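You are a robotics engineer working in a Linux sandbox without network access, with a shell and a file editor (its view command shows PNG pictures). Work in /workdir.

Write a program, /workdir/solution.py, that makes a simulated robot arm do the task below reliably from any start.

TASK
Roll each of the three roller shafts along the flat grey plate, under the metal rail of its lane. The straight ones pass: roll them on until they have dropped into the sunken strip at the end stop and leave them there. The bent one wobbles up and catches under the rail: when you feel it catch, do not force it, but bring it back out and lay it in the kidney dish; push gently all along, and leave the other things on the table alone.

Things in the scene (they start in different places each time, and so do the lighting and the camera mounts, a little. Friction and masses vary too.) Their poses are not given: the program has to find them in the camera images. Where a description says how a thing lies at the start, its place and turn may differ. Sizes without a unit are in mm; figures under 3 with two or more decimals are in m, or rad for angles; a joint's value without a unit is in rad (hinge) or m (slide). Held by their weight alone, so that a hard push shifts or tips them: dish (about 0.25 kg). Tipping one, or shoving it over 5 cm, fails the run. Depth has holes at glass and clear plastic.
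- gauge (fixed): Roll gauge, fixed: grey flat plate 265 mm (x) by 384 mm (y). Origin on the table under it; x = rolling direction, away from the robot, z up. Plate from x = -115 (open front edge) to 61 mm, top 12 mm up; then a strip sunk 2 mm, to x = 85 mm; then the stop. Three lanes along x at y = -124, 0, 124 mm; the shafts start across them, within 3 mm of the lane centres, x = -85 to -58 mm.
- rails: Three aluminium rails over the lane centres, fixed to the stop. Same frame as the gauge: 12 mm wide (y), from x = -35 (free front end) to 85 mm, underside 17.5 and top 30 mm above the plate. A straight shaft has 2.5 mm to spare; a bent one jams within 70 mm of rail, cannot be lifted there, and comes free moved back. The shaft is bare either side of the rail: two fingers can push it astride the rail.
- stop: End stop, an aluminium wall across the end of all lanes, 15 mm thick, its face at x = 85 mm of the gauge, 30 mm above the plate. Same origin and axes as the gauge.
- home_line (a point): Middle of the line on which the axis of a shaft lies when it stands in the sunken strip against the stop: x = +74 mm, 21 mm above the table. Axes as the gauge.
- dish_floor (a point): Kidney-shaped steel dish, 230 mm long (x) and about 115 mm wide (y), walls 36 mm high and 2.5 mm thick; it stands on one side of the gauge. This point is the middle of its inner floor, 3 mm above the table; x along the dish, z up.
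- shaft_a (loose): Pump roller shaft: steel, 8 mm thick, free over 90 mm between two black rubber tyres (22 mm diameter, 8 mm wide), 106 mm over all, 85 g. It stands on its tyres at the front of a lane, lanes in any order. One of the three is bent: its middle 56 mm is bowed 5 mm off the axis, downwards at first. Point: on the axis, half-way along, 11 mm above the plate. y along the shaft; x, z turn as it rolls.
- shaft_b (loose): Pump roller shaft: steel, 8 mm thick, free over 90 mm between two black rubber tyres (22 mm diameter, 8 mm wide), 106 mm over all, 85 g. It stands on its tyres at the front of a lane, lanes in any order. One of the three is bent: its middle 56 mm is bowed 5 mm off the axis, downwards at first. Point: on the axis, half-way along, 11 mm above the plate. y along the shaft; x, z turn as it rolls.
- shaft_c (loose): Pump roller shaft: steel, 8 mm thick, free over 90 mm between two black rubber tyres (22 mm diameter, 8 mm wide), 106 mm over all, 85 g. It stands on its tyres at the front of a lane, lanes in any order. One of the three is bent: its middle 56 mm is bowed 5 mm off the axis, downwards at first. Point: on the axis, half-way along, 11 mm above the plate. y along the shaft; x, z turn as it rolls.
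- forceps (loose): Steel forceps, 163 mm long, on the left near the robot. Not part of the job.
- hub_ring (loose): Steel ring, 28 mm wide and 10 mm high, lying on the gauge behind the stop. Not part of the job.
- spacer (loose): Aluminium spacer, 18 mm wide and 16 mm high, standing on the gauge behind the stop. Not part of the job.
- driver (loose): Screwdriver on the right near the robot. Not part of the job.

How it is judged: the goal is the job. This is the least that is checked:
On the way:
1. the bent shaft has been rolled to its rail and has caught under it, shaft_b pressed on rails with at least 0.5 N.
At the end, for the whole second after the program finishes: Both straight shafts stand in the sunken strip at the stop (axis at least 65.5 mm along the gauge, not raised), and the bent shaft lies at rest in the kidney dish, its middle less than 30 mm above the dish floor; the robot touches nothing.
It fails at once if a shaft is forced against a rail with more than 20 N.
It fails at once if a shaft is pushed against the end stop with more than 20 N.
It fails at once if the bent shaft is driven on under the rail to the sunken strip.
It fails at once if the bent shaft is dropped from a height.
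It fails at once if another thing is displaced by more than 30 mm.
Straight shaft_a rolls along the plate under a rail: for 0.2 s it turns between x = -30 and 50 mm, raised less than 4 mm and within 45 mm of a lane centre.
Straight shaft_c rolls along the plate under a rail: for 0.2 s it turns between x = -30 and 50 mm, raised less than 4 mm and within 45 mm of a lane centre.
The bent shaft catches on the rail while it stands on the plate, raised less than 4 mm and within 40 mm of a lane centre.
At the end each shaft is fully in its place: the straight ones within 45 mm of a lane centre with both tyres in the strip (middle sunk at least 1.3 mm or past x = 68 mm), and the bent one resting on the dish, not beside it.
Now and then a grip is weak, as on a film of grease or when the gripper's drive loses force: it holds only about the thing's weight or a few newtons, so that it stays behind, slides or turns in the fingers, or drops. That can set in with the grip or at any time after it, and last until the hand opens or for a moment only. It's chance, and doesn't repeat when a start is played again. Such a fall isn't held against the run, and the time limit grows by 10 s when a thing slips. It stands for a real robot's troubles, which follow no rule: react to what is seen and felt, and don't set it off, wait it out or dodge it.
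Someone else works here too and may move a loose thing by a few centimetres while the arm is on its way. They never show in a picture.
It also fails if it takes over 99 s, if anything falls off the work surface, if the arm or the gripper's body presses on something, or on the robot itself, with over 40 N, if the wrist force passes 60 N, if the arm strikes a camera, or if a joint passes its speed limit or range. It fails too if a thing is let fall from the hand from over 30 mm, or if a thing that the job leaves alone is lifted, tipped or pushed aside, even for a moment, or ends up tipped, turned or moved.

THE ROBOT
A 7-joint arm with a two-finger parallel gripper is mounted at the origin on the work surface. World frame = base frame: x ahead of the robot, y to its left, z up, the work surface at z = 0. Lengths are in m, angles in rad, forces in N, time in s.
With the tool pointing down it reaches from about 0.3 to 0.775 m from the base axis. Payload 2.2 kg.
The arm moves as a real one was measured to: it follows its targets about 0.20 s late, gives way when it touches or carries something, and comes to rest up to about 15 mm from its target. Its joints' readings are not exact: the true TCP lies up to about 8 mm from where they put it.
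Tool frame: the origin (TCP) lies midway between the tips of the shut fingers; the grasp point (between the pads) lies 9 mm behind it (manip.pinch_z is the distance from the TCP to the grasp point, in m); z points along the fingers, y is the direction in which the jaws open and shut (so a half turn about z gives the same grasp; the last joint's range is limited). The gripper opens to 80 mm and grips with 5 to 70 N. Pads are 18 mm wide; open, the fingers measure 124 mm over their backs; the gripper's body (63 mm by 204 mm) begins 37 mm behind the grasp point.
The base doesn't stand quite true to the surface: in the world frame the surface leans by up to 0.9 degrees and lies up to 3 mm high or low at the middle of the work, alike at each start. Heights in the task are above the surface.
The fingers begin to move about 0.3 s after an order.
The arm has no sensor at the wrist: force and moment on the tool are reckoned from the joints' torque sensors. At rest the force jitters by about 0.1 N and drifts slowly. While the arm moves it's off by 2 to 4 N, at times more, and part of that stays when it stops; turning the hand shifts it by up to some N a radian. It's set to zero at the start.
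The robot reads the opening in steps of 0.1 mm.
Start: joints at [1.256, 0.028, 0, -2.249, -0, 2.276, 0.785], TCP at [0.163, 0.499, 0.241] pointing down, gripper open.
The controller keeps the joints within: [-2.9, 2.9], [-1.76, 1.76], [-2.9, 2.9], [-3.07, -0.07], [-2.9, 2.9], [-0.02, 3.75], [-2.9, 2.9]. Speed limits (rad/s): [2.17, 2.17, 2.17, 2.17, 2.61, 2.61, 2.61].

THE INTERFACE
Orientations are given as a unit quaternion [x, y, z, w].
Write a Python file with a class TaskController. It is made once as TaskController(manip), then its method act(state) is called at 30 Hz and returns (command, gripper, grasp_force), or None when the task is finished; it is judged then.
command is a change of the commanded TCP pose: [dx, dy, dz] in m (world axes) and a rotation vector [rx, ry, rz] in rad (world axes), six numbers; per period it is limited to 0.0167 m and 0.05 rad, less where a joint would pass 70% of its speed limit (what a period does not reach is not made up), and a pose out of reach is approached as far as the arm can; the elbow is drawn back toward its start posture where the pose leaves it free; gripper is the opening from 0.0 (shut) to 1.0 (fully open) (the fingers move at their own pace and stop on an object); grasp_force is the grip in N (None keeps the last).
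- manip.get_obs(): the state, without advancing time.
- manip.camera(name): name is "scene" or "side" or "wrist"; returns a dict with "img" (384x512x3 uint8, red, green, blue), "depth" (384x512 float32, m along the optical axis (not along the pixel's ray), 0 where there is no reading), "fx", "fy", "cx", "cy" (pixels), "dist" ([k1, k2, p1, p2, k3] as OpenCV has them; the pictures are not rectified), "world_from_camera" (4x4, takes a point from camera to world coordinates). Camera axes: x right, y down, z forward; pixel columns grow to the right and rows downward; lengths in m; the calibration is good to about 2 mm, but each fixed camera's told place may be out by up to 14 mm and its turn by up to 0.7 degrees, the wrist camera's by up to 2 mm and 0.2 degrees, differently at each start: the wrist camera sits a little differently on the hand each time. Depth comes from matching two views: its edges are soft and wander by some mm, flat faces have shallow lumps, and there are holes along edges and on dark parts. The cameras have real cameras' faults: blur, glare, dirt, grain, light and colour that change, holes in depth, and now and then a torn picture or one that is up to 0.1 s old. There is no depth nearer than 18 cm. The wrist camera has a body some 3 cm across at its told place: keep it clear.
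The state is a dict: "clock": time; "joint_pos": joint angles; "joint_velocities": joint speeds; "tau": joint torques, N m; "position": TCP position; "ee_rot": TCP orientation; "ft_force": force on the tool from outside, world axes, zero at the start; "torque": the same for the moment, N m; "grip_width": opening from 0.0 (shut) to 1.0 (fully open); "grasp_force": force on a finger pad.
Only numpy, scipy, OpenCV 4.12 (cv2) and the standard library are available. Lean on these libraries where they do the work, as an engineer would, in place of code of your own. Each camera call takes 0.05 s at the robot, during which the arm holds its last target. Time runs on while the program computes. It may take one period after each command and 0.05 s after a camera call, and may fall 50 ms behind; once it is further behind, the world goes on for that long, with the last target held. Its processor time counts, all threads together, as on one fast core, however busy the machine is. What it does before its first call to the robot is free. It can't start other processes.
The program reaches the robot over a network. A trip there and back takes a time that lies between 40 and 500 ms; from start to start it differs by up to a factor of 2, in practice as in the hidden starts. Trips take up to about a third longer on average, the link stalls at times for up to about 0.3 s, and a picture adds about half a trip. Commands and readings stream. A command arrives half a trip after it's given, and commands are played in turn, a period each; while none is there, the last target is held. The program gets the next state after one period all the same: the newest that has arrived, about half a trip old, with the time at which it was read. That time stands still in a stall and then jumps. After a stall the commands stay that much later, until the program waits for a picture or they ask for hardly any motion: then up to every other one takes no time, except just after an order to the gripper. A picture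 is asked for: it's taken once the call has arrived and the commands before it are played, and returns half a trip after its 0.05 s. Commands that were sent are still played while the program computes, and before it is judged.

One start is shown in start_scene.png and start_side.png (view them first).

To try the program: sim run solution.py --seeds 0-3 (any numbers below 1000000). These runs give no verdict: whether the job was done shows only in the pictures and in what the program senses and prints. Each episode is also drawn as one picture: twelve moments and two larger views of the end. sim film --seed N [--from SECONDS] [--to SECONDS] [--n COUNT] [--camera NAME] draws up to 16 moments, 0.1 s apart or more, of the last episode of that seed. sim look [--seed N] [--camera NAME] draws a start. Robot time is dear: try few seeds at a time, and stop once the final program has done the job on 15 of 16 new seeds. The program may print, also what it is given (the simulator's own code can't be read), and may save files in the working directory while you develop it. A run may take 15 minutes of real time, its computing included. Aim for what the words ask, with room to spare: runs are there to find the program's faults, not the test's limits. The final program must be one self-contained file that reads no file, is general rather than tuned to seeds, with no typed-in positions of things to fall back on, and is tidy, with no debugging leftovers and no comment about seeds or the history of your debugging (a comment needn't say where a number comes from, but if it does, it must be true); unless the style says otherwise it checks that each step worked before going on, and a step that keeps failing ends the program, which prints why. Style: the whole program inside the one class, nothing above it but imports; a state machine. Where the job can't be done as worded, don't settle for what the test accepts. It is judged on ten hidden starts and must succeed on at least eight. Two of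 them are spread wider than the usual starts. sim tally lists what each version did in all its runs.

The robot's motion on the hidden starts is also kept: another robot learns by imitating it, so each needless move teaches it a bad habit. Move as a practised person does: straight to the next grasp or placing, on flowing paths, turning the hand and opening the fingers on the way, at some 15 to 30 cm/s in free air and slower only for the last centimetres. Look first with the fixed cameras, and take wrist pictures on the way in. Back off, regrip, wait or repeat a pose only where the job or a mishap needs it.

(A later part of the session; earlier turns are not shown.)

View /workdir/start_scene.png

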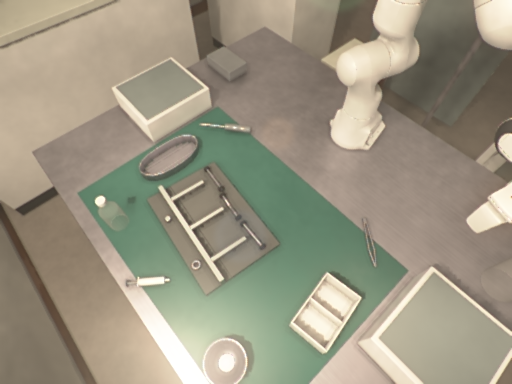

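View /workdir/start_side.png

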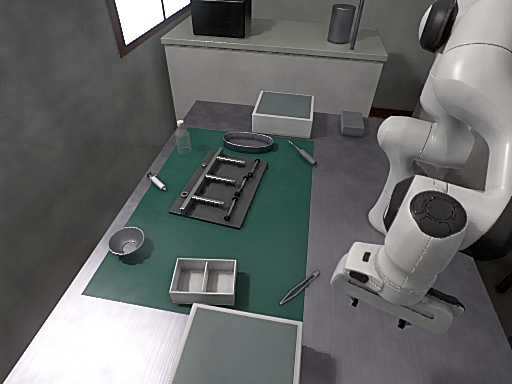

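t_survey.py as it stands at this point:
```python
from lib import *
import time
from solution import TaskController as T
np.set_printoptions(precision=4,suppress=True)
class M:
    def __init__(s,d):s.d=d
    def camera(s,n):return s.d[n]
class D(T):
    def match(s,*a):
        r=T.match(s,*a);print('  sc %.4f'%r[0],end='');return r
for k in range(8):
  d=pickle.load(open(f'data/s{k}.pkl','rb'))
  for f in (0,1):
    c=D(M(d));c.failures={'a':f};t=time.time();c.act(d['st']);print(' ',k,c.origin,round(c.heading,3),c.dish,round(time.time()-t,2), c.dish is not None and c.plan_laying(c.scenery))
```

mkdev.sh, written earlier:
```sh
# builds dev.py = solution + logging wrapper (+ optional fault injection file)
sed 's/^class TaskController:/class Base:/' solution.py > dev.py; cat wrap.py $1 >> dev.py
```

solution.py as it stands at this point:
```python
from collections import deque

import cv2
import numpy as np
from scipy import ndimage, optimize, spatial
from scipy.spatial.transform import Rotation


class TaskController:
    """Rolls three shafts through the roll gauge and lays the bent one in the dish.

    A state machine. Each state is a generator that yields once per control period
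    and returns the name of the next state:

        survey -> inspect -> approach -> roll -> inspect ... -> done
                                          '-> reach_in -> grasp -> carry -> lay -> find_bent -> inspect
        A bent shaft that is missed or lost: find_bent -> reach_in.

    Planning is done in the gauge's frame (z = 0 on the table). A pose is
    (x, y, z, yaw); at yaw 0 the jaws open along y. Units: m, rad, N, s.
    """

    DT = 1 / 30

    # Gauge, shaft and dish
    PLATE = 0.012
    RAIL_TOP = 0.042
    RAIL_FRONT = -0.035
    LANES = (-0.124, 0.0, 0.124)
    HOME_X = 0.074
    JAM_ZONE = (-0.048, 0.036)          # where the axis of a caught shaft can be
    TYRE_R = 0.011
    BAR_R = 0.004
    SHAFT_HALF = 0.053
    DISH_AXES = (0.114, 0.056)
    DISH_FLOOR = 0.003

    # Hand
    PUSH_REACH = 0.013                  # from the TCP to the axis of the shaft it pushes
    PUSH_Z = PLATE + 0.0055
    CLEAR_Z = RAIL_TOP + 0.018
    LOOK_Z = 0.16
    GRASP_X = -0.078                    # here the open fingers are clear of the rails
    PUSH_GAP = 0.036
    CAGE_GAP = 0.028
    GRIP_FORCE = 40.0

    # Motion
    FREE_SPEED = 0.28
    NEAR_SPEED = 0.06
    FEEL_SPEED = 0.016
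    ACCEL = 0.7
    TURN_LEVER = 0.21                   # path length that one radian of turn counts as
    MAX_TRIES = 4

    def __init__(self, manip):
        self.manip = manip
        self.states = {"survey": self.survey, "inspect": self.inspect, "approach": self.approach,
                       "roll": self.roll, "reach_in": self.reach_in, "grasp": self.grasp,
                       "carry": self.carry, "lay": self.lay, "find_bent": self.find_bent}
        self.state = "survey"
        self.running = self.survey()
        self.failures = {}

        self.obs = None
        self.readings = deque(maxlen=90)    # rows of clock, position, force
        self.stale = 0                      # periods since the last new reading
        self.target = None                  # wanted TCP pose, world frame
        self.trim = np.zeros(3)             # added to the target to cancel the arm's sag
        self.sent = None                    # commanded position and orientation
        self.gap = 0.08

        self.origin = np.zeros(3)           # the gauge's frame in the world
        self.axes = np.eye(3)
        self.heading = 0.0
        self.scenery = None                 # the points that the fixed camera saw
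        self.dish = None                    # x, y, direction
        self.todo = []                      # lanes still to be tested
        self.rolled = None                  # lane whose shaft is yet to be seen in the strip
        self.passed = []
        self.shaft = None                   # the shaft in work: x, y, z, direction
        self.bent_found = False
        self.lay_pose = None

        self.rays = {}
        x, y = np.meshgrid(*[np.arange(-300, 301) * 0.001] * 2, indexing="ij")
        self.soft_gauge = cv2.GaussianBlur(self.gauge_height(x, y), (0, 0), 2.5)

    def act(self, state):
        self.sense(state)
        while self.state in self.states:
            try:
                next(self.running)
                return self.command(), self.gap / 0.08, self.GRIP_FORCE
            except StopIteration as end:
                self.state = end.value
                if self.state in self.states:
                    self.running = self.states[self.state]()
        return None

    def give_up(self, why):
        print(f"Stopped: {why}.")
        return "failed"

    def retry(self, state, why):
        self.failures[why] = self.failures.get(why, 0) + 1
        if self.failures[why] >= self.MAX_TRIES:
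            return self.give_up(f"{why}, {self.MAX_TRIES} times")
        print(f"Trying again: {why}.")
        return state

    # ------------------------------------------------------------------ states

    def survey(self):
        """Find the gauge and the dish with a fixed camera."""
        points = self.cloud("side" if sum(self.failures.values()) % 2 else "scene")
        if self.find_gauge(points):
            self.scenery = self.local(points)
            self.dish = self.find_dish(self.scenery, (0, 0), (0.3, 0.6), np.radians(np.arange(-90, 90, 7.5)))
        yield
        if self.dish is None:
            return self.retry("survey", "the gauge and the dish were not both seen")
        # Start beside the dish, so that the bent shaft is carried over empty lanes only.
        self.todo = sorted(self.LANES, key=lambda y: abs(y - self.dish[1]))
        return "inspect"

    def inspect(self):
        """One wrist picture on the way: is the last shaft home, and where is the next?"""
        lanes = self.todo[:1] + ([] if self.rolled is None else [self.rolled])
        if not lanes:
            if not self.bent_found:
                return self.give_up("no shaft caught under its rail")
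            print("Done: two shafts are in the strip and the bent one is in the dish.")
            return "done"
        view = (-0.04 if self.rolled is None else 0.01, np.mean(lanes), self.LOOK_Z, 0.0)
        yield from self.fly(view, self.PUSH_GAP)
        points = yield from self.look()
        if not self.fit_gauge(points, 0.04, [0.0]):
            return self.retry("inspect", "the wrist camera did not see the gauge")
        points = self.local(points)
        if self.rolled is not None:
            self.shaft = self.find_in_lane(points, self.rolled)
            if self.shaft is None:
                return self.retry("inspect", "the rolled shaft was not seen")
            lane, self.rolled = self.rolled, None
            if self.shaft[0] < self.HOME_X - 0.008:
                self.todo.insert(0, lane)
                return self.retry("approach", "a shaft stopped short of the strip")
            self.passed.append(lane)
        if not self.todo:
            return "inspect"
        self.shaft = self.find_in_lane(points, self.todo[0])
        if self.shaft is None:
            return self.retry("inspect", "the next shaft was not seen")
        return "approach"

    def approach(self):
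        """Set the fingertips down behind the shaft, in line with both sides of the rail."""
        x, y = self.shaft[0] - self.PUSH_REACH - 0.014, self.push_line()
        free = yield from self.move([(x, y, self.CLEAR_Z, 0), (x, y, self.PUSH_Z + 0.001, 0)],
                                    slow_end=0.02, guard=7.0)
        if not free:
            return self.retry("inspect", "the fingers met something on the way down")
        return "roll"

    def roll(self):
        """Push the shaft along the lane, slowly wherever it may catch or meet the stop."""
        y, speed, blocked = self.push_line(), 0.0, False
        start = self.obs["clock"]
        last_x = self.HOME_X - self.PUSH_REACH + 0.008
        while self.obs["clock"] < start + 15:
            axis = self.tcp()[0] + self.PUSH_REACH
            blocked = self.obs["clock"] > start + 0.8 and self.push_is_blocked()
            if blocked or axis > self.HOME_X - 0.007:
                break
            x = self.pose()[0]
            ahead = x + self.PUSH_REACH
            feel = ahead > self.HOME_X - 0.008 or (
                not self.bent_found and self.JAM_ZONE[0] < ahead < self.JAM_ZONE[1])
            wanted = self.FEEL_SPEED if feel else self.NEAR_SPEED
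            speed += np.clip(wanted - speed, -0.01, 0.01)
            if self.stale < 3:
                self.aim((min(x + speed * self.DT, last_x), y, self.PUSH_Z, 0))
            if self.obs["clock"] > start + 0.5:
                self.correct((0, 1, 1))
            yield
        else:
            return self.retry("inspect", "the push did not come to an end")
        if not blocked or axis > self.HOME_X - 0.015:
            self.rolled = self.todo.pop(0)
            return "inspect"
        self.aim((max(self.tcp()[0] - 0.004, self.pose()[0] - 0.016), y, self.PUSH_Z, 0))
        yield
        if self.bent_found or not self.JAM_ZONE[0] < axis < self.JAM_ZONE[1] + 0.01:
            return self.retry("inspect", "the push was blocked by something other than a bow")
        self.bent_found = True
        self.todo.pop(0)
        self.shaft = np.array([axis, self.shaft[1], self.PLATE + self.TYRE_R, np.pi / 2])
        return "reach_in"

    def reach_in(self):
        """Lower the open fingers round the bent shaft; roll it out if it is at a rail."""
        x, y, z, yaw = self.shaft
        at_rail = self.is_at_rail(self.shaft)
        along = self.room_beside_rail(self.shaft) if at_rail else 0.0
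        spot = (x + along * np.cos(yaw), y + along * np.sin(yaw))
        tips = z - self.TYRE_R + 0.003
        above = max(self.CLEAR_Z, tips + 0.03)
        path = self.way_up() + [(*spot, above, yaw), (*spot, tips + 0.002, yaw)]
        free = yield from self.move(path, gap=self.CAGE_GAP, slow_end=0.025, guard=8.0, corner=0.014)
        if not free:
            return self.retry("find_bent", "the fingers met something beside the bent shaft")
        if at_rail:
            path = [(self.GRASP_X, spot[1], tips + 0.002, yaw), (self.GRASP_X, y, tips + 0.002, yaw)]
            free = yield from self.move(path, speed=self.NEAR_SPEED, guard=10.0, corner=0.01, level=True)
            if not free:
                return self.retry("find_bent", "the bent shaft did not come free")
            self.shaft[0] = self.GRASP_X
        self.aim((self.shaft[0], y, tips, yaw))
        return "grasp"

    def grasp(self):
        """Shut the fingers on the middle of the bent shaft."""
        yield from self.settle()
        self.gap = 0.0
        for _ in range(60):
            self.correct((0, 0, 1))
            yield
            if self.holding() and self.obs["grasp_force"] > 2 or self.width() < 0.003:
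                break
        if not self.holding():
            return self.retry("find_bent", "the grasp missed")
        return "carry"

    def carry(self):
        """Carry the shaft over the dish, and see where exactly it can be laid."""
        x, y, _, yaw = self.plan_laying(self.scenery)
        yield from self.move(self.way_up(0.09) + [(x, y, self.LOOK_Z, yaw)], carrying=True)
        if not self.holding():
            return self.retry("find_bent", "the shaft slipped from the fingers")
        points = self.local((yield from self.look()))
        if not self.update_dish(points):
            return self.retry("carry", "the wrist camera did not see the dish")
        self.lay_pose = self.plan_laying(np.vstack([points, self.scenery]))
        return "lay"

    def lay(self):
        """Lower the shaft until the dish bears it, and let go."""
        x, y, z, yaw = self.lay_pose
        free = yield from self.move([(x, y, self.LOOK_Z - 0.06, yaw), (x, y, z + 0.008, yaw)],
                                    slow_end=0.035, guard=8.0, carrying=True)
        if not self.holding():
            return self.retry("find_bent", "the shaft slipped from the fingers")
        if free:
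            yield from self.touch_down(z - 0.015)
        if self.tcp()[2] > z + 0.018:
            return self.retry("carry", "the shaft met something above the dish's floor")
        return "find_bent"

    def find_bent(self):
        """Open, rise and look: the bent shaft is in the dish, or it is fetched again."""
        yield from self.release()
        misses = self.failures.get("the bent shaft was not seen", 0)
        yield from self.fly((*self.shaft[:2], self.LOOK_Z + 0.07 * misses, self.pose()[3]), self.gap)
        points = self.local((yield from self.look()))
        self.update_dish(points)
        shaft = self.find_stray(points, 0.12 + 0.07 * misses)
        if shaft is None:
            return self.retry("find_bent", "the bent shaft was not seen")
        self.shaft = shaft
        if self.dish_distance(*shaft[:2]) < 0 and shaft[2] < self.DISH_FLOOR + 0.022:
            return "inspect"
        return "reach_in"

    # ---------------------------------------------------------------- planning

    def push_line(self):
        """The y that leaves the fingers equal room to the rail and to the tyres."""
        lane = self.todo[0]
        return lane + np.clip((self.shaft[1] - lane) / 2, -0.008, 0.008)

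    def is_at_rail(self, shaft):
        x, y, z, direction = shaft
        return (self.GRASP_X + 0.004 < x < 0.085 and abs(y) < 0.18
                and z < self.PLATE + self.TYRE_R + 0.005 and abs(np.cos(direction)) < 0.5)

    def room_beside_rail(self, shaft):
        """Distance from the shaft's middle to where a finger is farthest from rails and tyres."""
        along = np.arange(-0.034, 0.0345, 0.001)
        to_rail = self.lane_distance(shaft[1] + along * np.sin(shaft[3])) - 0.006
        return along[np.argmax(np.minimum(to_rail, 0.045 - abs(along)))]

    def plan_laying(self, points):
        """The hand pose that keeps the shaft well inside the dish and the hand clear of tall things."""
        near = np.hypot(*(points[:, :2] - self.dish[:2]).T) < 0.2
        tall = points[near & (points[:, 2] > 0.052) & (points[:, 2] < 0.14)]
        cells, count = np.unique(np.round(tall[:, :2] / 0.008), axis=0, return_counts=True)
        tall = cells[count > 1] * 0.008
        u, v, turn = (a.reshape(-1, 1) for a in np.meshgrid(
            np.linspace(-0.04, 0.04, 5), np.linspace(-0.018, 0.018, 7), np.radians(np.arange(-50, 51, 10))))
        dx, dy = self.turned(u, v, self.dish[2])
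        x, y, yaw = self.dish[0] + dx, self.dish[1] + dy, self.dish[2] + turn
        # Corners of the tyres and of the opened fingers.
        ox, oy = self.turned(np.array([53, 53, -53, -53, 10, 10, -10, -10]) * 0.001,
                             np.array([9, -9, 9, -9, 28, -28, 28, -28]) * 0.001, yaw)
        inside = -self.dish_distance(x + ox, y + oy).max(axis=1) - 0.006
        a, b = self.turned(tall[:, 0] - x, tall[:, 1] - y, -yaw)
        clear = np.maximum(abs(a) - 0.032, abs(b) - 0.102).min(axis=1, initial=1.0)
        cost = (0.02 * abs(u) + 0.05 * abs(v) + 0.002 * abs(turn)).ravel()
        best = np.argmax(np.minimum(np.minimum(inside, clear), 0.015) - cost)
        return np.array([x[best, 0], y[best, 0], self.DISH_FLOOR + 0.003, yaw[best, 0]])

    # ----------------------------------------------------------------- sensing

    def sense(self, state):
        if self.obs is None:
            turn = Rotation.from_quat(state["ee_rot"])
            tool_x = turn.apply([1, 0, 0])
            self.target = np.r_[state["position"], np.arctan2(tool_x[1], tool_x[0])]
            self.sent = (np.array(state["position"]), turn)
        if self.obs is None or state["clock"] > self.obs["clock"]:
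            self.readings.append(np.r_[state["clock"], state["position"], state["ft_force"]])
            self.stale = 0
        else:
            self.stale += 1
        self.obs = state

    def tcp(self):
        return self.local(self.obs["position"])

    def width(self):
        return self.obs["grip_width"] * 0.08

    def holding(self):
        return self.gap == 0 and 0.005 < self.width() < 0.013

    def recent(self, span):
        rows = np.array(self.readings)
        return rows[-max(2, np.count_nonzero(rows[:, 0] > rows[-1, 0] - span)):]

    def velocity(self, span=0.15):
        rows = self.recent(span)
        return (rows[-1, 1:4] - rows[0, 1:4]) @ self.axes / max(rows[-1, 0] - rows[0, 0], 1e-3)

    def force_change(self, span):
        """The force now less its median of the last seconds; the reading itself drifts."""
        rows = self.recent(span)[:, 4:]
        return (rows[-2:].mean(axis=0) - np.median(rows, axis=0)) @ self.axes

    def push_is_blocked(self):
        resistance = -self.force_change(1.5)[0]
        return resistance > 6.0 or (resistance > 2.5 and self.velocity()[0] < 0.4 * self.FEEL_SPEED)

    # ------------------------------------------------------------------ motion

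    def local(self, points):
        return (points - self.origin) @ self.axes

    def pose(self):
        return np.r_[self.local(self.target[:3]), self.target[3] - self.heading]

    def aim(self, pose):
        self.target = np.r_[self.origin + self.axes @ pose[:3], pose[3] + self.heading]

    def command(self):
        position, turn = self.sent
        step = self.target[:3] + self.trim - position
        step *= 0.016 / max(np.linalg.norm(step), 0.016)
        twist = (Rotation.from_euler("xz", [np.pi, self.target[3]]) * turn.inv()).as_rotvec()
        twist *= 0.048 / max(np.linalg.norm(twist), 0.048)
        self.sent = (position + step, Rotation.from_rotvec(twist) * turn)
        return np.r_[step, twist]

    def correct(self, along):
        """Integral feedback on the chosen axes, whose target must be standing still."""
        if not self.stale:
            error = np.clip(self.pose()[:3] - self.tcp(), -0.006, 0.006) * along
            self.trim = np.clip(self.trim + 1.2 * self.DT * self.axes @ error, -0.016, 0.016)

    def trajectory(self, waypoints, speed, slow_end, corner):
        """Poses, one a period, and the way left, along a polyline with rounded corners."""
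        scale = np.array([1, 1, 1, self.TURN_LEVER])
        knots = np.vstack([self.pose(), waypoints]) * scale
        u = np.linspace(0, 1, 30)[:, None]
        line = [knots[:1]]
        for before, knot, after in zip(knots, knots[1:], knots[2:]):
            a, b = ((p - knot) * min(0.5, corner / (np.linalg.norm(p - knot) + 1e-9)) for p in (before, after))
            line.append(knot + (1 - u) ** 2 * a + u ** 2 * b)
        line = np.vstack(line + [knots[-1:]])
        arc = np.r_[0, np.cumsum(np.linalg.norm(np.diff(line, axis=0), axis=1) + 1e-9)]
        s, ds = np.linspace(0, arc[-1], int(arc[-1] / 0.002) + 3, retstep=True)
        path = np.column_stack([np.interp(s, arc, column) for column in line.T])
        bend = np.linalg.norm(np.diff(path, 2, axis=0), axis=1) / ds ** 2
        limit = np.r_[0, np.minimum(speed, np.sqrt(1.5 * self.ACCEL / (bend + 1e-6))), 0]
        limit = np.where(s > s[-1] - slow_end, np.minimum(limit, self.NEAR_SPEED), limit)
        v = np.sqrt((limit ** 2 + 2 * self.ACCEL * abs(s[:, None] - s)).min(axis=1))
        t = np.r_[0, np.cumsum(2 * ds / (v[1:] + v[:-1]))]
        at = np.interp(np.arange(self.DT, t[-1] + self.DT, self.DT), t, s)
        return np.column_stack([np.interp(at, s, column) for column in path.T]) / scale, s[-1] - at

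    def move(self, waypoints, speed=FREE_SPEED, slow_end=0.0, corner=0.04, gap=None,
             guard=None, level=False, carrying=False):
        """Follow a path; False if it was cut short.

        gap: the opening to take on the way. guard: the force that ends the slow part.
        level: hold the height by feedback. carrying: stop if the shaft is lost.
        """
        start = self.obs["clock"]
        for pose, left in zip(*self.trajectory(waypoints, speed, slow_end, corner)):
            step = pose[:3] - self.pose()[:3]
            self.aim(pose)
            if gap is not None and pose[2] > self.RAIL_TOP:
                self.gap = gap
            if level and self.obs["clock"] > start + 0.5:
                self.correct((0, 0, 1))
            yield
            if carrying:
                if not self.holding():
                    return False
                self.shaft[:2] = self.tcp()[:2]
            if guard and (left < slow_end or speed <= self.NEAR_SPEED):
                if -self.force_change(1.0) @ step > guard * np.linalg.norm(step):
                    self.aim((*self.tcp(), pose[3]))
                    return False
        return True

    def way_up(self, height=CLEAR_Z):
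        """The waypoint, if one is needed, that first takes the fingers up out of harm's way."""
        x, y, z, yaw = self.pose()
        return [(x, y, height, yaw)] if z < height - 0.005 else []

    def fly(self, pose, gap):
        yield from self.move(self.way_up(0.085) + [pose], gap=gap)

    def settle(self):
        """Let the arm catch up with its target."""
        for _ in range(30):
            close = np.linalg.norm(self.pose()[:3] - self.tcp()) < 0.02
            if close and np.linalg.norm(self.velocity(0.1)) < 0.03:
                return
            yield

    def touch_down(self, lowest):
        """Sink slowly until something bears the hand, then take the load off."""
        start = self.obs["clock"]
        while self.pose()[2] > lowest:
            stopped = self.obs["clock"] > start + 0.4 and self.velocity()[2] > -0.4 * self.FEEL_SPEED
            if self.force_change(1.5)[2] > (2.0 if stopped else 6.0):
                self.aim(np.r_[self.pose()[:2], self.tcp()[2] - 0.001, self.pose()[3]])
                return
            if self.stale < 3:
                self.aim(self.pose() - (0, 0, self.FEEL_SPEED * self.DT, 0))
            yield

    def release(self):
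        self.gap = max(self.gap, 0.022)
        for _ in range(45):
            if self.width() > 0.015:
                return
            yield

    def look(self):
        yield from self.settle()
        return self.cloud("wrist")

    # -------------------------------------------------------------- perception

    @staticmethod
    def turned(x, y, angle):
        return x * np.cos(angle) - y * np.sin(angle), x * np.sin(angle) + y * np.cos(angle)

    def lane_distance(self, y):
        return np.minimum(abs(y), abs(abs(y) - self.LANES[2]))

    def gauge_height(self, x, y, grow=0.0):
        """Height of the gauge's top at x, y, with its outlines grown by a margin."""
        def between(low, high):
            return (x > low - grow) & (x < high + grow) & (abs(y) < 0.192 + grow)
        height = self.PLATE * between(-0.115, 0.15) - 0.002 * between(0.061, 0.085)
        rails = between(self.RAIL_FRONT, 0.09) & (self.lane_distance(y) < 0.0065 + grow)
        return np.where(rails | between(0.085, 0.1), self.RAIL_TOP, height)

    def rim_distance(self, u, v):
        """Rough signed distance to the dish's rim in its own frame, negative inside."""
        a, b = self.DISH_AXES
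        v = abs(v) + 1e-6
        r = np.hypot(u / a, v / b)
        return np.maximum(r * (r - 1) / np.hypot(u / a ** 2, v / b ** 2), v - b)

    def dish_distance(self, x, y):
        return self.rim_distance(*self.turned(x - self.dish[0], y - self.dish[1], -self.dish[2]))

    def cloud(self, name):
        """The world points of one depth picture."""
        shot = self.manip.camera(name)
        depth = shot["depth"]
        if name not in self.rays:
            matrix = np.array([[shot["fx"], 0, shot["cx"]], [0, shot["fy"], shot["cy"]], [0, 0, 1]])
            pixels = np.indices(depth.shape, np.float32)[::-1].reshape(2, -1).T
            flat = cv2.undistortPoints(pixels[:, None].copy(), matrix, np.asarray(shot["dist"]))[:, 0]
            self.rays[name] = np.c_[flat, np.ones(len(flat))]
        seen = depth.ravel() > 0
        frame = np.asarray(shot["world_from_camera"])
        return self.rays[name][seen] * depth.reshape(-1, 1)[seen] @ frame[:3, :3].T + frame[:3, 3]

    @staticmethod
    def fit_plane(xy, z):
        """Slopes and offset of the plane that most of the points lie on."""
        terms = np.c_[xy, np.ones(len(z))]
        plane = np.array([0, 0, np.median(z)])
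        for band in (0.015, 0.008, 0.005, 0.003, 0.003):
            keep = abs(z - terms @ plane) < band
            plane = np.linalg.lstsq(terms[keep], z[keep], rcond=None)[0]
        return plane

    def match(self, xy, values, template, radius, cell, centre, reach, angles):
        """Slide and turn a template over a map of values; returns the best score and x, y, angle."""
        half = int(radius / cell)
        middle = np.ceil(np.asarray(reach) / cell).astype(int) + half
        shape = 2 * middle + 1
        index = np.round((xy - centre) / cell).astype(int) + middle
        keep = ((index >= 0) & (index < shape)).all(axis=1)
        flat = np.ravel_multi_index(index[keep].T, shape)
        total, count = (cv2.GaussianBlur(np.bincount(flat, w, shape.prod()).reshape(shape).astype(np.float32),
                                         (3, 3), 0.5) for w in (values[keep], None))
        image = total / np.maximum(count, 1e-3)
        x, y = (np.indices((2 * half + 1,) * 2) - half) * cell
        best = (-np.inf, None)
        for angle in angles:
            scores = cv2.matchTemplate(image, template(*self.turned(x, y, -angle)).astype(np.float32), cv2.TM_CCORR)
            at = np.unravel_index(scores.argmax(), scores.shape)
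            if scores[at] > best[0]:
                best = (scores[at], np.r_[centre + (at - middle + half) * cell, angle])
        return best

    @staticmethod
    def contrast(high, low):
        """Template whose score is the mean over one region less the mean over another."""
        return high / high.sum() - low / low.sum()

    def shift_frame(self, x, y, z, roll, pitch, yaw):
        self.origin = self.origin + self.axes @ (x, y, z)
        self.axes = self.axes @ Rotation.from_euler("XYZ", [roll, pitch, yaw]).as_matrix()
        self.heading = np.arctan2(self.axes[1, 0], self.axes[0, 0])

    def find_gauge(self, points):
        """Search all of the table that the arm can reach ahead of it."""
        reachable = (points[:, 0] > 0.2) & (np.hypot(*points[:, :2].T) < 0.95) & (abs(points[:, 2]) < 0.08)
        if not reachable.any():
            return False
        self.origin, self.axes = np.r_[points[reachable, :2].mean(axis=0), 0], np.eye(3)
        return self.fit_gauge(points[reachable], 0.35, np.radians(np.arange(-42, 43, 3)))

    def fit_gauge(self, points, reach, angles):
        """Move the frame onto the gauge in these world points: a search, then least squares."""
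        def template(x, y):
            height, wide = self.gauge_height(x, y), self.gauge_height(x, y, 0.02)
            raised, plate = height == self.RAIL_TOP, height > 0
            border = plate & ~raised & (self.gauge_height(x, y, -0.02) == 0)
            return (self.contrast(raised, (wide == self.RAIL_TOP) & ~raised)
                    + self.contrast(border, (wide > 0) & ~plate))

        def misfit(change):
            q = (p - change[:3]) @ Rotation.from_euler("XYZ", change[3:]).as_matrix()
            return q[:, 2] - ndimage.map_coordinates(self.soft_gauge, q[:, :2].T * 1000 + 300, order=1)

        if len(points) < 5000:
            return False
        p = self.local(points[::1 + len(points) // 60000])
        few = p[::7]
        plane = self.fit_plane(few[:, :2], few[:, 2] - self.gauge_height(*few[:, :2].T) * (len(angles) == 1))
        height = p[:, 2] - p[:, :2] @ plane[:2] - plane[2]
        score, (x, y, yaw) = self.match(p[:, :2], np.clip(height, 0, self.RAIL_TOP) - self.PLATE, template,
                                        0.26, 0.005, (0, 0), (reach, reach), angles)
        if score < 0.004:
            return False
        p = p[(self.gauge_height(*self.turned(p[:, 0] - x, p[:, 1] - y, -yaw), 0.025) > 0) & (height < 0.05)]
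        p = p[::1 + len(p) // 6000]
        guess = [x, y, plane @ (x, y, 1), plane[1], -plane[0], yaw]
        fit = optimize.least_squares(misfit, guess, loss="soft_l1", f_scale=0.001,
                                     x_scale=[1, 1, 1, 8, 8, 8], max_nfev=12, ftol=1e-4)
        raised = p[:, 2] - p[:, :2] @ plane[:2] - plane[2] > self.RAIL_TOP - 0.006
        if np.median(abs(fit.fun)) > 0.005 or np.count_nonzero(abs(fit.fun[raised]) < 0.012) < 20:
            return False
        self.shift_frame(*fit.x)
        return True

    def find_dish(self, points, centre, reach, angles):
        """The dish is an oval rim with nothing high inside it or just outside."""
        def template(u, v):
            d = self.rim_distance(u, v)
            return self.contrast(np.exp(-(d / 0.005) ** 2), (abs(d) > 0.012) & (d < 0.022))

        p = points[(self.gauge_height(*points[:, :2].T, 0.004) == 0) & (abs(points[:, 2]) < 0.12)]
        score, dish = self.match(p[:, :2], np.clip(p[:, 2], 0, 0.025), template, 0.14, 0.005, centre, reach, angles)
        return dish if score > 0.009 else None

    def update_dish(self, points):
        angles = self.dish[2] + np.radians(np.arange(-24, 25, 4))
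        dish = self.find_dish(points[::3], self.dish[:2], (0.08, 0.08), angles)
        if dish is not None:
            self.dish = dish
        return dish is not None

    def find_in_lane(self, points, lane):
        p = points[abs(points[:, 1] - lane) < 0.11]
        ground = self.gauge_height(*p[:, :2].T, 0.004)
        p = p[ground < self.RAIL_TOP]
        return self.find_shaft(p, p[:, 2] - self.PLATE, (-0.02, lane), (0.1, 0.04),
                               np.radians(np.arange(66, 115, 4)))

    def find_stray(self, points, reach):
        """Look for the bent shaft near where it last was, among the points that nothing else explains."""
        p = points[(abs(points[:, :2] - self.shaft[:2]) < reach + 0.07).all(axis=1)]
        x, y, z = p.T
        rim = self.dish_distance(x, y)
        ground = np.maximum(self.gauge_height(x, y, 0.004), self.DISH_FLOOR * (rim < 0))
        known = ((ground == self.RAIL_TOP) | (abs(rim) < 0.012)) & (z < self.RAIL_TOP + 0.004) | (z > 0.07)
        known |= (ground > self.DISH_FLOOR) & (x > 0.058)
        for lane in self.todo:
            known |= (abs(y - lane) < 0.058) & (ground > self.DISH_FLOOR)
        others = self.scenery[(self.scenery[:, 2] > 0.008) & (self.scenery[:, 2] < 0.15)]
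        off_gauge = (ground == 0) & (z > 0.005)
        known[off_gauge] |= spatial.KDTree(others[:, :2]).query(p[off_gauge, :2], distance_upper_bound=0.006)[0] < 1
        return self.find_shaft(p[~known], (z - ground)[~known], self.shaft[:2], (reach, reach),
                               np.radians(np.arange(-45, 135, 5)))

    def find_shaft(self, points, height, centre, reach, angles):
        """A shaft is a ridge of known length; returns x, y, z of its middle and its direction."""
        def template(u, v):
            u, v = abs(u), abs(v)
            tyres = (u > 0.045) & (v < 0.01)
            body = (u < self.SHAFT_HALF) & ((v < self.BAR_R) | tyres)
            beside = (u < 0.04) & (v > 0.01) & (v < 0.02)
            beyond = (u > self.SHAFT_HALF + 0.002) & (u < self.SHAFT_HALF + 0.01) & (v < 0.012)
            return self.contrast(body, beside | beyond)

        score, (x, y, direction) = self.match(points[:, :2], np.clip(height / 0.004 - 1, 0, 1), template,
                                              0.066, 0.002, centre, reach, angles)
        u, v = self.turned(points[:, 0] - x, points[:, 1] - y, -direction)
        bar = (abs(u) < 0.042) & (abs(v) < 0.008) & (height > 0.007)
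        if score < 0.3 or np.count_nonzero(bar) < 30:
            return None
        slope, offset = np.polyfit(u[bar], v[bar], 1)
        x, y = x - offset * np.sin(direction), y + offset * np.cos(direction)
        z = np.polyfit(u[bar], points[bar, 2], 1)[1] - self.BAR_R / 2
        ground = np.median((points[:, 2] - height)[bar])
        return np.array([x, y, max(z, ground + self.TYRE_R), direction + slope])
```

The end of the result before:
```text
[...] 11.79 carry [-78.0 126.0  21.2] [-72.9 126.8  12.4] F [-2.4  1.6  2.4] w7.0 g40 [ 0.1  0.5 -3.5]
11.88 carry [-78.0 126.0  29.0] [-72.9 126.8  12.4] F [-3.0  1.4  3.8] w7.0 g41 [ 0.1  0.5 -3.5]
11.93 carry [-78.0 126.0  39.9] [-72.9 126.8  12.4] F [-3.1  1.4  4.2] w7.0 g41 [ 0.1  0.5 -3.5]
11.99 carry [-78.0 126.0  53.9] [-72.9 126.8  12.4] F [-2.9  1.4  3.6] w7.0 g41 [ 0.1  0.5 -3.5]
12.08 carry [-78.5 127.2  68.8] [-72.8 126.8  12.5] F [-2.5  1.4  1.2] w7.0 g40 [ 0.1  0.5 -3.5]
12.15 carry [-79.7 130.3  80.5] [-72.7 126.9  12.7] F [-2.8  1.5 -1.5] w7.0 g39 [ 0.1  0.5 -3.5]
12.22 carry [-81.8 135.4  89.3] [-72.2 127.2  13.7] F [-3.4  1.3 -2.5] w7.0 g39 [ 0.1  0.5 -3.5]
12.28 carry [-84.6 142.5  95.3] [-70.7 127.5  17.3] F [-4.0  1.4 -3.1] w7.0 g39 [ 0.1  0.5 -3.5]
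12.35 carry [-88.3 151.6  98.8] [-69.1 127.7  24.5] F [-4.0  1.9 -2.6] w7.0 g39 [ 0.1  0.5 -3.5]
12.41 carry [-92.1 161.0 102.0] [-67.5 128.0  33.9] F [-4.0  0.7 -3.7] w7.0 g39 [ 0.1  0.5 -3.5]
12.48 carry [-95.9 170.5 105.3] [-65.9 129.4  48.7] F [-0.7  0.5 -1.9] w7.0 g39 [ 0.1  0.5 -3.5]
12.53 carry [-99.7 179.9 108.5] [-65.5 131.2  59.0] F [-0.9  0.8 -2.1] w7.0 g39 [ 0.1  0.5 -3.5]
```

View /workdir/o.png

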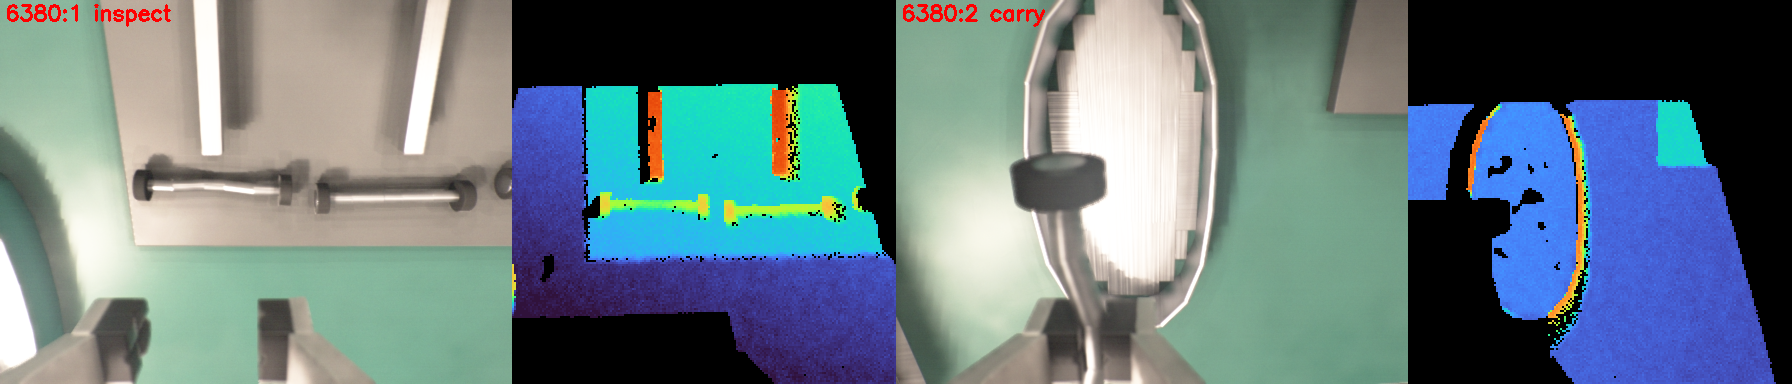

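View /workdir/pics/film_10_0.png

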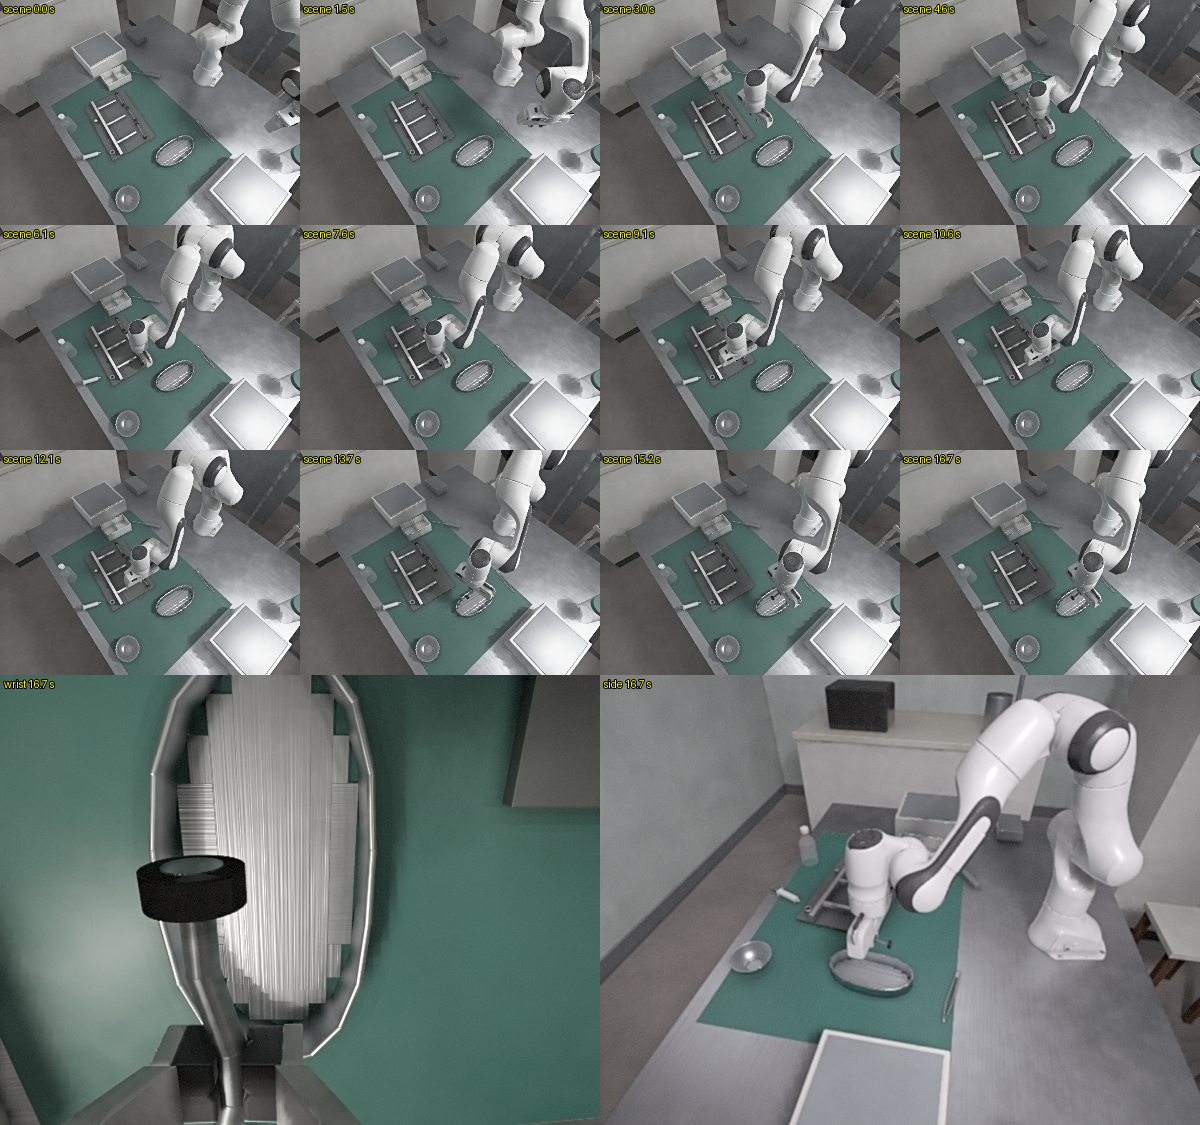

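```bash
cd /workdir; sim film --seed 0 --from 6.6 --to 11.1 --n 16 --camera wrist | tee /tmp/f; cp $(grep -o '/workdir/.*png' /tmp/f) o.png
```

View /workdir/o.png

```text
picture: /workdir/pics/part_0_0.png
```

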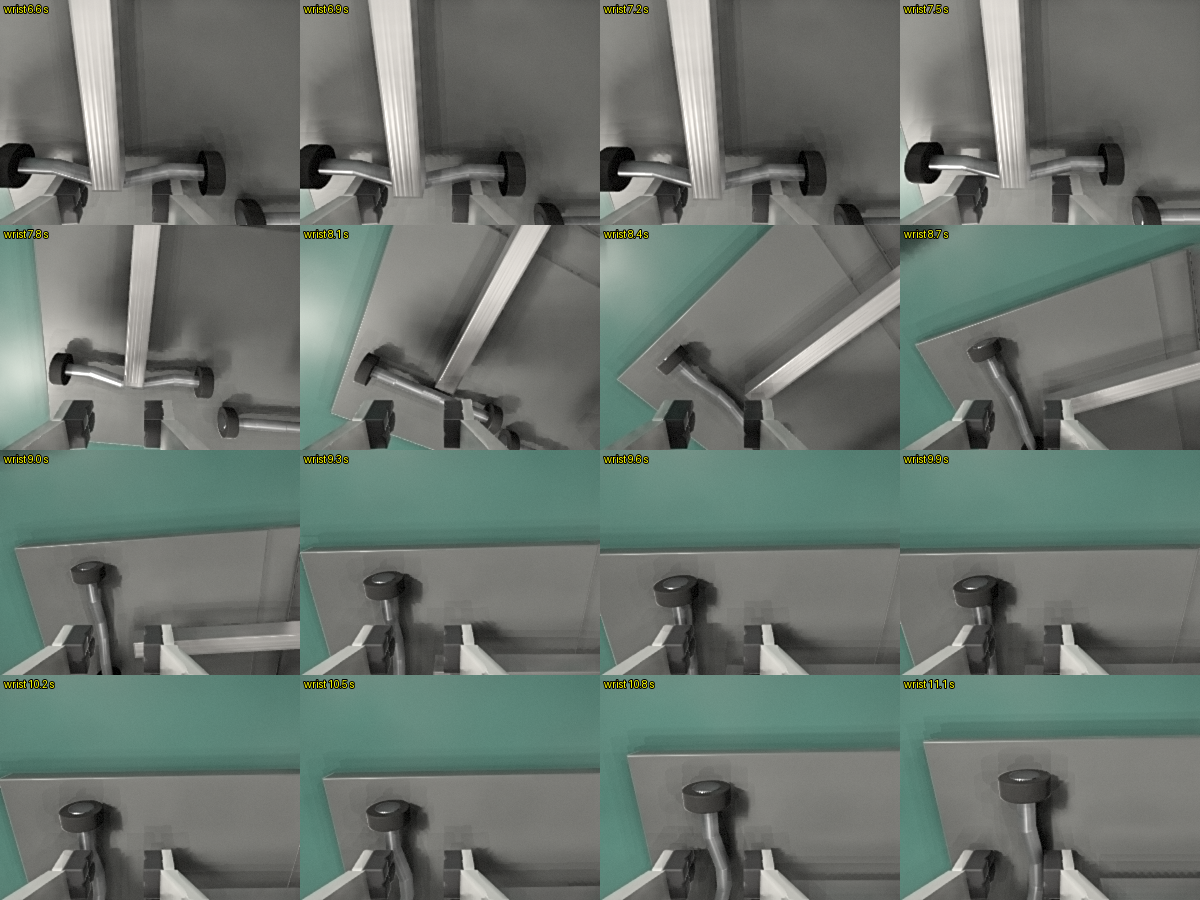

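```bash
cd /workdir; cat > ed.py <<'E'
def edit(*pairs):
    s=open('solution.py').read()
    for p in pairs:
        if len(p)==2:
            assert s.count(p[0])==1,p[0]; s=s.replace(*p)
        else:
            i=s.index(p[0]);j=s.index(p[1],i);s=s[:i]+p[2]+s[j:]
    open('solution.py','w').write(s)
E
python3 - <<'E'
from ed import edit
edit(("GRASP_X = -0.078 ","GRASP_X = -0.082 "),
("    CAGE_GAP = 0.028\n","    WIDE_GAP = 0.068                    # spans the way that a caught shaft may roll back by itself\n    CAGE_GAP = 0.024\n"),
("        if not blocked or axis >","        if self.bent_found or not",'''        if not blocked or axis > self.HOME_X - 0.015:
            self.aim((self.tcp()[0] - 0.003, y, self.PUSH_Z, 0))
            self.rolled = self.todo.pop(0)
            return "inspect"
        self.aim((self.tcp()[0] - 0.01, y, self.PUSH_Z, 0))
'''),
("        along = self.room_beside_rail(self.shaft) if","    def grasp",'''        tips = z - self.TYRE_R + 0.003
        spot, gap = (x, y), self.PUSH_GAP
        if at_rail:
            across = self.WIDE_GAP / 2 - 0.02
            spot, gap = np.add(spot, self.turned(self.room_beside_rail(self.shaft), across, yaw)), self.WIDE_GAP
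        path = self.way_up() + [(*spot, max(self.CLEAR_Z, tips + 0.03), yaw), (*spot, tips + 0.001, yaw)]
        if not (yield from self.move(path, gap=gap, slow_end=0.025, guard=5.5, corner=0.014)):
            return self.retry("find_bent", "the fingers met something beside the bent shaft")
        if at_rail:
            self.gap = self.CAGE_GAP
            path = [(self.GRASP_X, spot[1], tips + 0.003, yaw), (self.GRASP_X, y, tips + 0.001, yaw)]
            if not (yield from self.move(path, speed=self.NEAR_SPEED, guard=10.0, corner=0.008, level=True)):
                return self.retry("find_bent", "the bent shaft did not come free")
            self.shaft[0] = self.GRASP_X
        self.aim((self.shaft[0], y, tips, yaw))
        return "grasp"

'''),
("        yield from self.settle()\n        self.gap = 0.0","        self.gap = 0.0"),
("slow_end=0.02, guard=7.0","slow_end=0.025, guard=5.5"),
("[(x, y, self.LOOK_Z, yaw)], carrying","[(x, y, self.LOOK_Z + 0.01, yaw)], carrying"),
('''        start = self.obs["clock"]
        for pose, left''',"    def way_up",'''        start, direction = self.obs["clock"], np.zeros(3)
        for pose, left in zip(*self.trajectory(waypoints, speed, slow_end, corner)):
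            step = pose[:3] - self.pose()[:3]
            if np.linalg.norm(step) > 1e-5:
                direction = step / np.linalg.norm(step)
            self.aim(pose)
            if gap is not None and pose[2] > self.CLEAR_Z - 0.006:
                self.gap = gap
            if level and self.obs["clock"] > start + 0.3:
                self.correct((0, 0, 1))
            yield
            if carrying:
                if not self.holding():
                    return False
                self.shaft[:2] = self.tcp()[:2]
            if guard and (left < slow_end or level) and self.stop_if_resisted(direction, guard):
                return False
        # The arm lags behind its target, so the guard stays on until it is there too.
        for _ in range(30 if guard else 0):
            if self.stop_if_resisted(direction, guard):
                return False
            if (self.pose()[:3] - self.tcp()) @ direction < 0.007:
                break
            yield
        return True

    def stop_if_resisted(self, direction, limit):
        resisted = -self.force_change(1.0) @ direction > limit
        if resisted:
            self.aim((*self.tcp(), self.pose()[3]))
        return resisted

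'''),
("        image = total /","    def shift_frame",'''        seen = (count > 0.05).astype(np.float32)
        image = seen * total / np.maximum(count, 0.05)

        def mean_over(region):
            weights = (region / region.sum()).astype(np.float32)
            cover = cv2.matchTemplate(seen, weights, cv2.TM_CCORR)
            return cv2.matchTemplate(image, weights, cv2.TM_CCORR) / np.maximum(cover, 0.5)

        x, y = (np.indices((2 * half + 1,) * 2) - half) * cell
        best = (-np.inf, None)
        for angle in angles:
            high, low = template(*self.turned(x, y, -angle))
            scores = mean_over(high) - mean_over(low)
            at = np.unravel_index(scores.argmax(), scores.shape)
            if scores[at] > best[0]:
                best = (scores[at], np.r_[centre + (at - middle + half) * cell, angle])
        return best

'''),
('''Slide and turn a template over a map of values; returns the best score and x, y, angle."""''',
'''Slide and turn a template over a map of values; returns the best score and x, y, angle.

        A template gives two regions; the score is the mean over the first less the mean over the second.
        """'''),
("            return (self.contrast(raised","\n        def misfit","            return raised | border, (wide == self.RAIL_TOP) & ~raised | (wide > 0) & ~plate\n"),
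("self.contrast(np.exp(-(d / 0.005) ** 2), (abs(d) > 0.012) & (d < 0.022))","np.exp(-(d / 0.005) ** 2), (abs(d) > 0.012) & (d < 0.022)"),
("self.contrast(body, beside | beyond)","body, beside | beyond"),
("score > 0.009","score > 0.007"),
("        self.passed = []\n",""),("            self.passed.append(lane)\n",""))
E
python3 t_survey.py | cut -c1-110; sh mkdev.sh; sim run dev.py --seeds 0-2
```

```text
  sc 0.0078  sc 0.0121  0 [ 0.6113 -0.0958  0.0042] -0.125 [-0.16  0.33  0.  ] 0.18 [-0.16   0.33   0.006  0. 
  sc 0.0073  0 [0.545  0.1511 0.    ] 0.0 None 0.11 False
  sc 0.0082  sc 0.0125  1 [ 0.5845 -0.0494 -0.0062] 0.123 [-0.08    0.32   -0.1309] 0.23 [-0.08    0.32    0.0
  sc 0.0053  sc 0.0140  1 [ 0.5751 -0.0605 -0.0005] 0.116 [-0.07    0.315  -0.1309] 0.2 [-0.07    0.315   0.00
  sc 0.0073  sc 0.0139  2 [ 0.535  -0.0794 -0.0077] -0.109 [ 0.015  -0.295   0.1309] 0.27 [ 0.015  -0.295   0.
  sc 0.0053  2 [0.542 0.153 0.   ] 0.0 None 0.16 False
  sc 0.0082  sc 0.0116  3 [ 0.6179 -0.0063 -0.0048] 0.033 [-0.17    0.335  -0.1309] 0.19 [-0.17    0.335   0.0
  sc 0.0062  3 [0.5453 0.1575 0.    ] 0.0 None 0.12 False
  sc 0.0079  sc 0.0118  4 [0.5444 0.0727 0.0106] -0.09 [-0.125   0.31    0.1309] 0.21 [-0.1028  0.2948  0.006 
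  sc 0.0060  sc 0.0145  4 [ 0.553   0.0644 -0.0133] -0.105 [-0.12    0.305   0.1309] 0.15 [-0.0986  0.2957  0.
  sc 0.0084  sc 0.0138  5 [0.6342 0.0615 0.0023] -0.048 [-0.155 -0.385  0.   ] 0.27 [-0.155 -0.385  0.006  0. 
  sc 0.0082  5 [0.5436 0.1475 0.    ] 0.0 None 0.15 False
  sc 0.0083  sc 0.0108  6 [0.6026 0.0794 0.0019] -0.082 [-0.06   0.305  0.   ] 0.19 [-0.06    0.305   0.006  -
  sc 0.0071  6 [0.5381 0.1511 0.    ] 0.0 None 0.14 False
  sc 0.0075  sc 0.0141  7 [ 0.5328 -0.024   0.0048] -0.023 [ 0.04 -0.31  0.  ] 0.21 [ 0.04  -0.31   0.006  0. 
  sc 0.0065  sc 0.0087  7 [ 0.477   0.459  -0.0016] 0.716 [-0.045   0.155   0.6545] 0.21 [-0.045   0.155   0.0
seed 0: ran (39.18 s, 0.53 s of it while the program computed)
  peaks (forces smoothed over 0.04 s; joint_speed as a share of its limit): {'wrist_N': 5.34, 'joint_speed': 0.52}
  printed:
    0.3 survey > inspect tcp [-523.6  534.8  225.9] G [611.3 -95.8   4.2] -7.1 dish [-160.  330.    0.] [0.008, 0.012]
    3.7 inspect > approach tcp [-54.7 111.5 159.3] G [629.6 -90.6   5.2] -5.6 dish [-160.  330.    0.] [0.006, 0.852, '[-58.6 126.   23.   87.5]']
    5.5 approach > roll tcp [-91.3 123.2  24. ]
    7.7 roll > reach_in tcp [-45.1 124.9  16.6]
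    11.6 reach_in > grasp tcp [-73.6 133.1  12.7]
    12.3 grasp > carry tcp [-74.1 127.4  12.6]
    14.8 carry > lay tcp [-157.2  330.8  165. ] G [629.6 -90.6   5.2] -5.6 dish [-145.  330.    4.] [0.01]
    18.0 lay > find_bent tcp [-147.7  326.4    5.2]
    20.0 find_bent > inspect tcp [-139.2  330.1  163.1] G [629.6 -90.6   5.2] -5.6 dish [-135.  335.   -4.] [0.009, 0.879, '[-144.7  310.4   14.     4.1]']
    22.4 inspect > approach tcp [-38.6  -1.3 162.8] G [626.9 -92.7   4.9] -5.8 dish [-135.  335.   -4.] [0.008, 0.85, '[-66.9   4.2  23.   91.1]']
    24.4 approach > roll tcp [-95.6   2.7  25.1]
    27.7 roll > inspect tcp [54.5  1.9 15.1]
    29.3 inspect > approach tcp [ 32.7 -61.5 154.6] G [618.9 -95.9   3.7] -5.3 dish [-135.  335.   -4.] [0.009, 0.742, '[79.8  8.  23.  89.8]', 0.735, '[ -55.  -126.    23.    89.3]']
    31.6 approach > roll tcp [ -78.  -125.9   24.5]
    34.5 roll > inspect tcp [  55.8 -124.4   17.1]
    Trying again: the rolled shaft was not seen.
    36.1 inspect > inspect tcp [  75.7 -124.4  149.8] G [580.4 -90.    2.2] -5.4 dish [-135.  335.   -4.] [0.009, 0.166, None]
    Done: two shafts are in the strip and the bent one is in the dish.
    37.4 inspect > done tcp [ -28.4 -124.   150.6] G [623.3 -94.5   3.6] -6.0 dish [-135.  335.   -4.] [0.006, 0.946, '[  74.1 -130.    23.    89.7]']
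    log 6380
seed 1: ran (43.03 s, 0.49 s of it while the program computed)
  peaks (forces smoothed over 0.04 s; joint_speed as a share of its limit): {'wrist_N': 6.32, 'joint_speed': 0.49}
  printed:
    0.3 survey > inspect tcp [-353.7  596.   244. ] G [584.5 -49.4  -6.2] 7.1 dish [-80.  320.   -7.5] [0.008, 0.013]
    3.4 inspect > approach tcp [-42.9 117.6 149.7] G [584.2 -47.5   5.3] 7.8 dish [-80.  320.   -7.5] [0.006, 0.842, '[-73.  124.   23.   90.2]']
    5.2 approach > roll tcp [-105.4  124.3   25.3]
    12.1 roll > inspect tcp [ 54.4 124.1  17.9]
    13.5 inspect > approach tcp [ 19.6  63.5 155.5] G [586.4 -50.    4.6] 8.0 dish [-80.  320.   -7.5] [0.009, 0.901, '[ 74.2 124.   23.   90. ]', 0.763, '[-70.7  -4.   23.   90.3]']
    15.5 approach > roll tcp [-98.8  -1.3  24.2]
    22.4 roll > inspect tcp [54.9 -1.2 18.5]
    23.8 inspect > approach tcp [ 27.3 -64.  156. ] G [582.8 -52.5   3.5] 7.9 dish [-80.  320.   -7.5] [0.009, 0.909, '[74.3 -2.  23.  90.2]', 0.658, '[ -74.6 -125.6   23.    89. ]']
    25.8 approach > roll tcp [ -99.9 -123.2   25.3]
    27.6 roll > reach_in tcp [ -52.9 -125.8   15.7]
    32.2 reach_in > grasp tcp [ -69.5 -135.7   12.6]
    32.9 grasp > carry tcp [ -69.3 -131.2   12.4]
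    36.1 carry > lay tcp [-78.3 319.1 171.4] G [582.8 -52.5   3.5] 7.9 dish [-65.  325.   -7.5] [0.009]
    39.1 lay > find_bent tcp [-65.  322.3  10.1]
    Done: two shafts are in the strip and the bent one is in the dish.
    41.1 find_bent > done tcp [-51.7 322.2 162. ] G [582.8 -52.5   3.5] 7.9 dish [-60.  325.   -7.5] [0.008, 0.485, '[-50.6 322.9  17.5 -15.6]']
    log 4173
seed 2: ran (38.33 s, 0.42 s of it while the program computed)
  peaks (forces smoothed over 0.04 s; joint_speed as a share of its limit): {'wrist_N': 4.4, 'joint_speed': 0.44}; upsets: ['dish was moved 19 mm at 5.6 s']
  printed:
    0.3 survey > inspect tcp [-435.7  534.8  243.3] G [535.  -79.4  -7.7] -6.3 dish [  15.  -295.     7.5] [0.007, 0.014]
    4.1 inspect > approach tcp [ -52.8 -114.4  145.1] G [540.3 -92.6   3.1] -4.7 dish [  15.  -295.     7.5] [0.005, 0.87, '[ -70.  -122.    23.    88.2]']
    5.8 approach > roll tcp [-102.3 -119.8   25.4]
    7.9 roll > reach_in tcp [ -48.  -123.4   16.3]
    11.8 reach_in > grasp tcp [ -75.8 -115.1   12.9]
    12.6 grasp > carry tcp [ -78.4 -122.6   12.8]
    14.6 carry > lay tcp [  10.5 -295.   170.2] G [540.3 -92.6   3.1] -4.7 dish [  40.  -300.    -0.5] [0.012]
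    18.4 lay > find_bent tcp [  74.6 -303.2    1.7]
    20.6 find_bent > inspect tcp [  83.  -308.4  162.6] G [540.3 -92.6   3.1] -4.7 dish [  35.  -300.    -0.5] [0.012, 0.736, '[  79.4 -314.2   14.    30.5]']
    23.0 inspect > approach tcp [-37.8   0.2 156.7] G [544.4 -91.5   4.8] -4.9 dish [  35.  -300.    -0.5] [0.007, 0.877, '[-74.1   2.   23.   87.9]']
    24.8 approach > roll tcp [-106.4    0.2   24.5]
    28.1 roll > inspect tcp [54.   1.  16.7]
    29.5 inspect > approach tcp [ 16.3  63.7 154. ] G [548.5 -91.3   4.6] -4.9 dish [  35.  -300.    -0.5] [0.01, 0.771, '[73.5 -6.  23.  89.5]', 0.779, '[-68.6 126.   23.   90. ]']
    31.7 approach > roll tcp [-98.2 123.7  24.4]
    35.0 roll > inspect tcp [ 54.9 124.8  16.6]
    Done: two shafts are in the strip and the bent one is in the dish.
    36.6 inspect > done tcp [ 21.7 119.9 153.8] G [549.3 -90.7   4.8] -5.0 dish [  35.  -300.    -0.5] [0.008, 0.856, '[ 74.7 126.   23.   90. ]']
    log 1525
seed 0 drawn, picture: /workdir/pics/film_13_0.png
seed 1 drawn, picture: /workdir/pics/film_13_1.png
seed 2 drawn, picture: /workdir/pics/film_13_2.png
3 run
```

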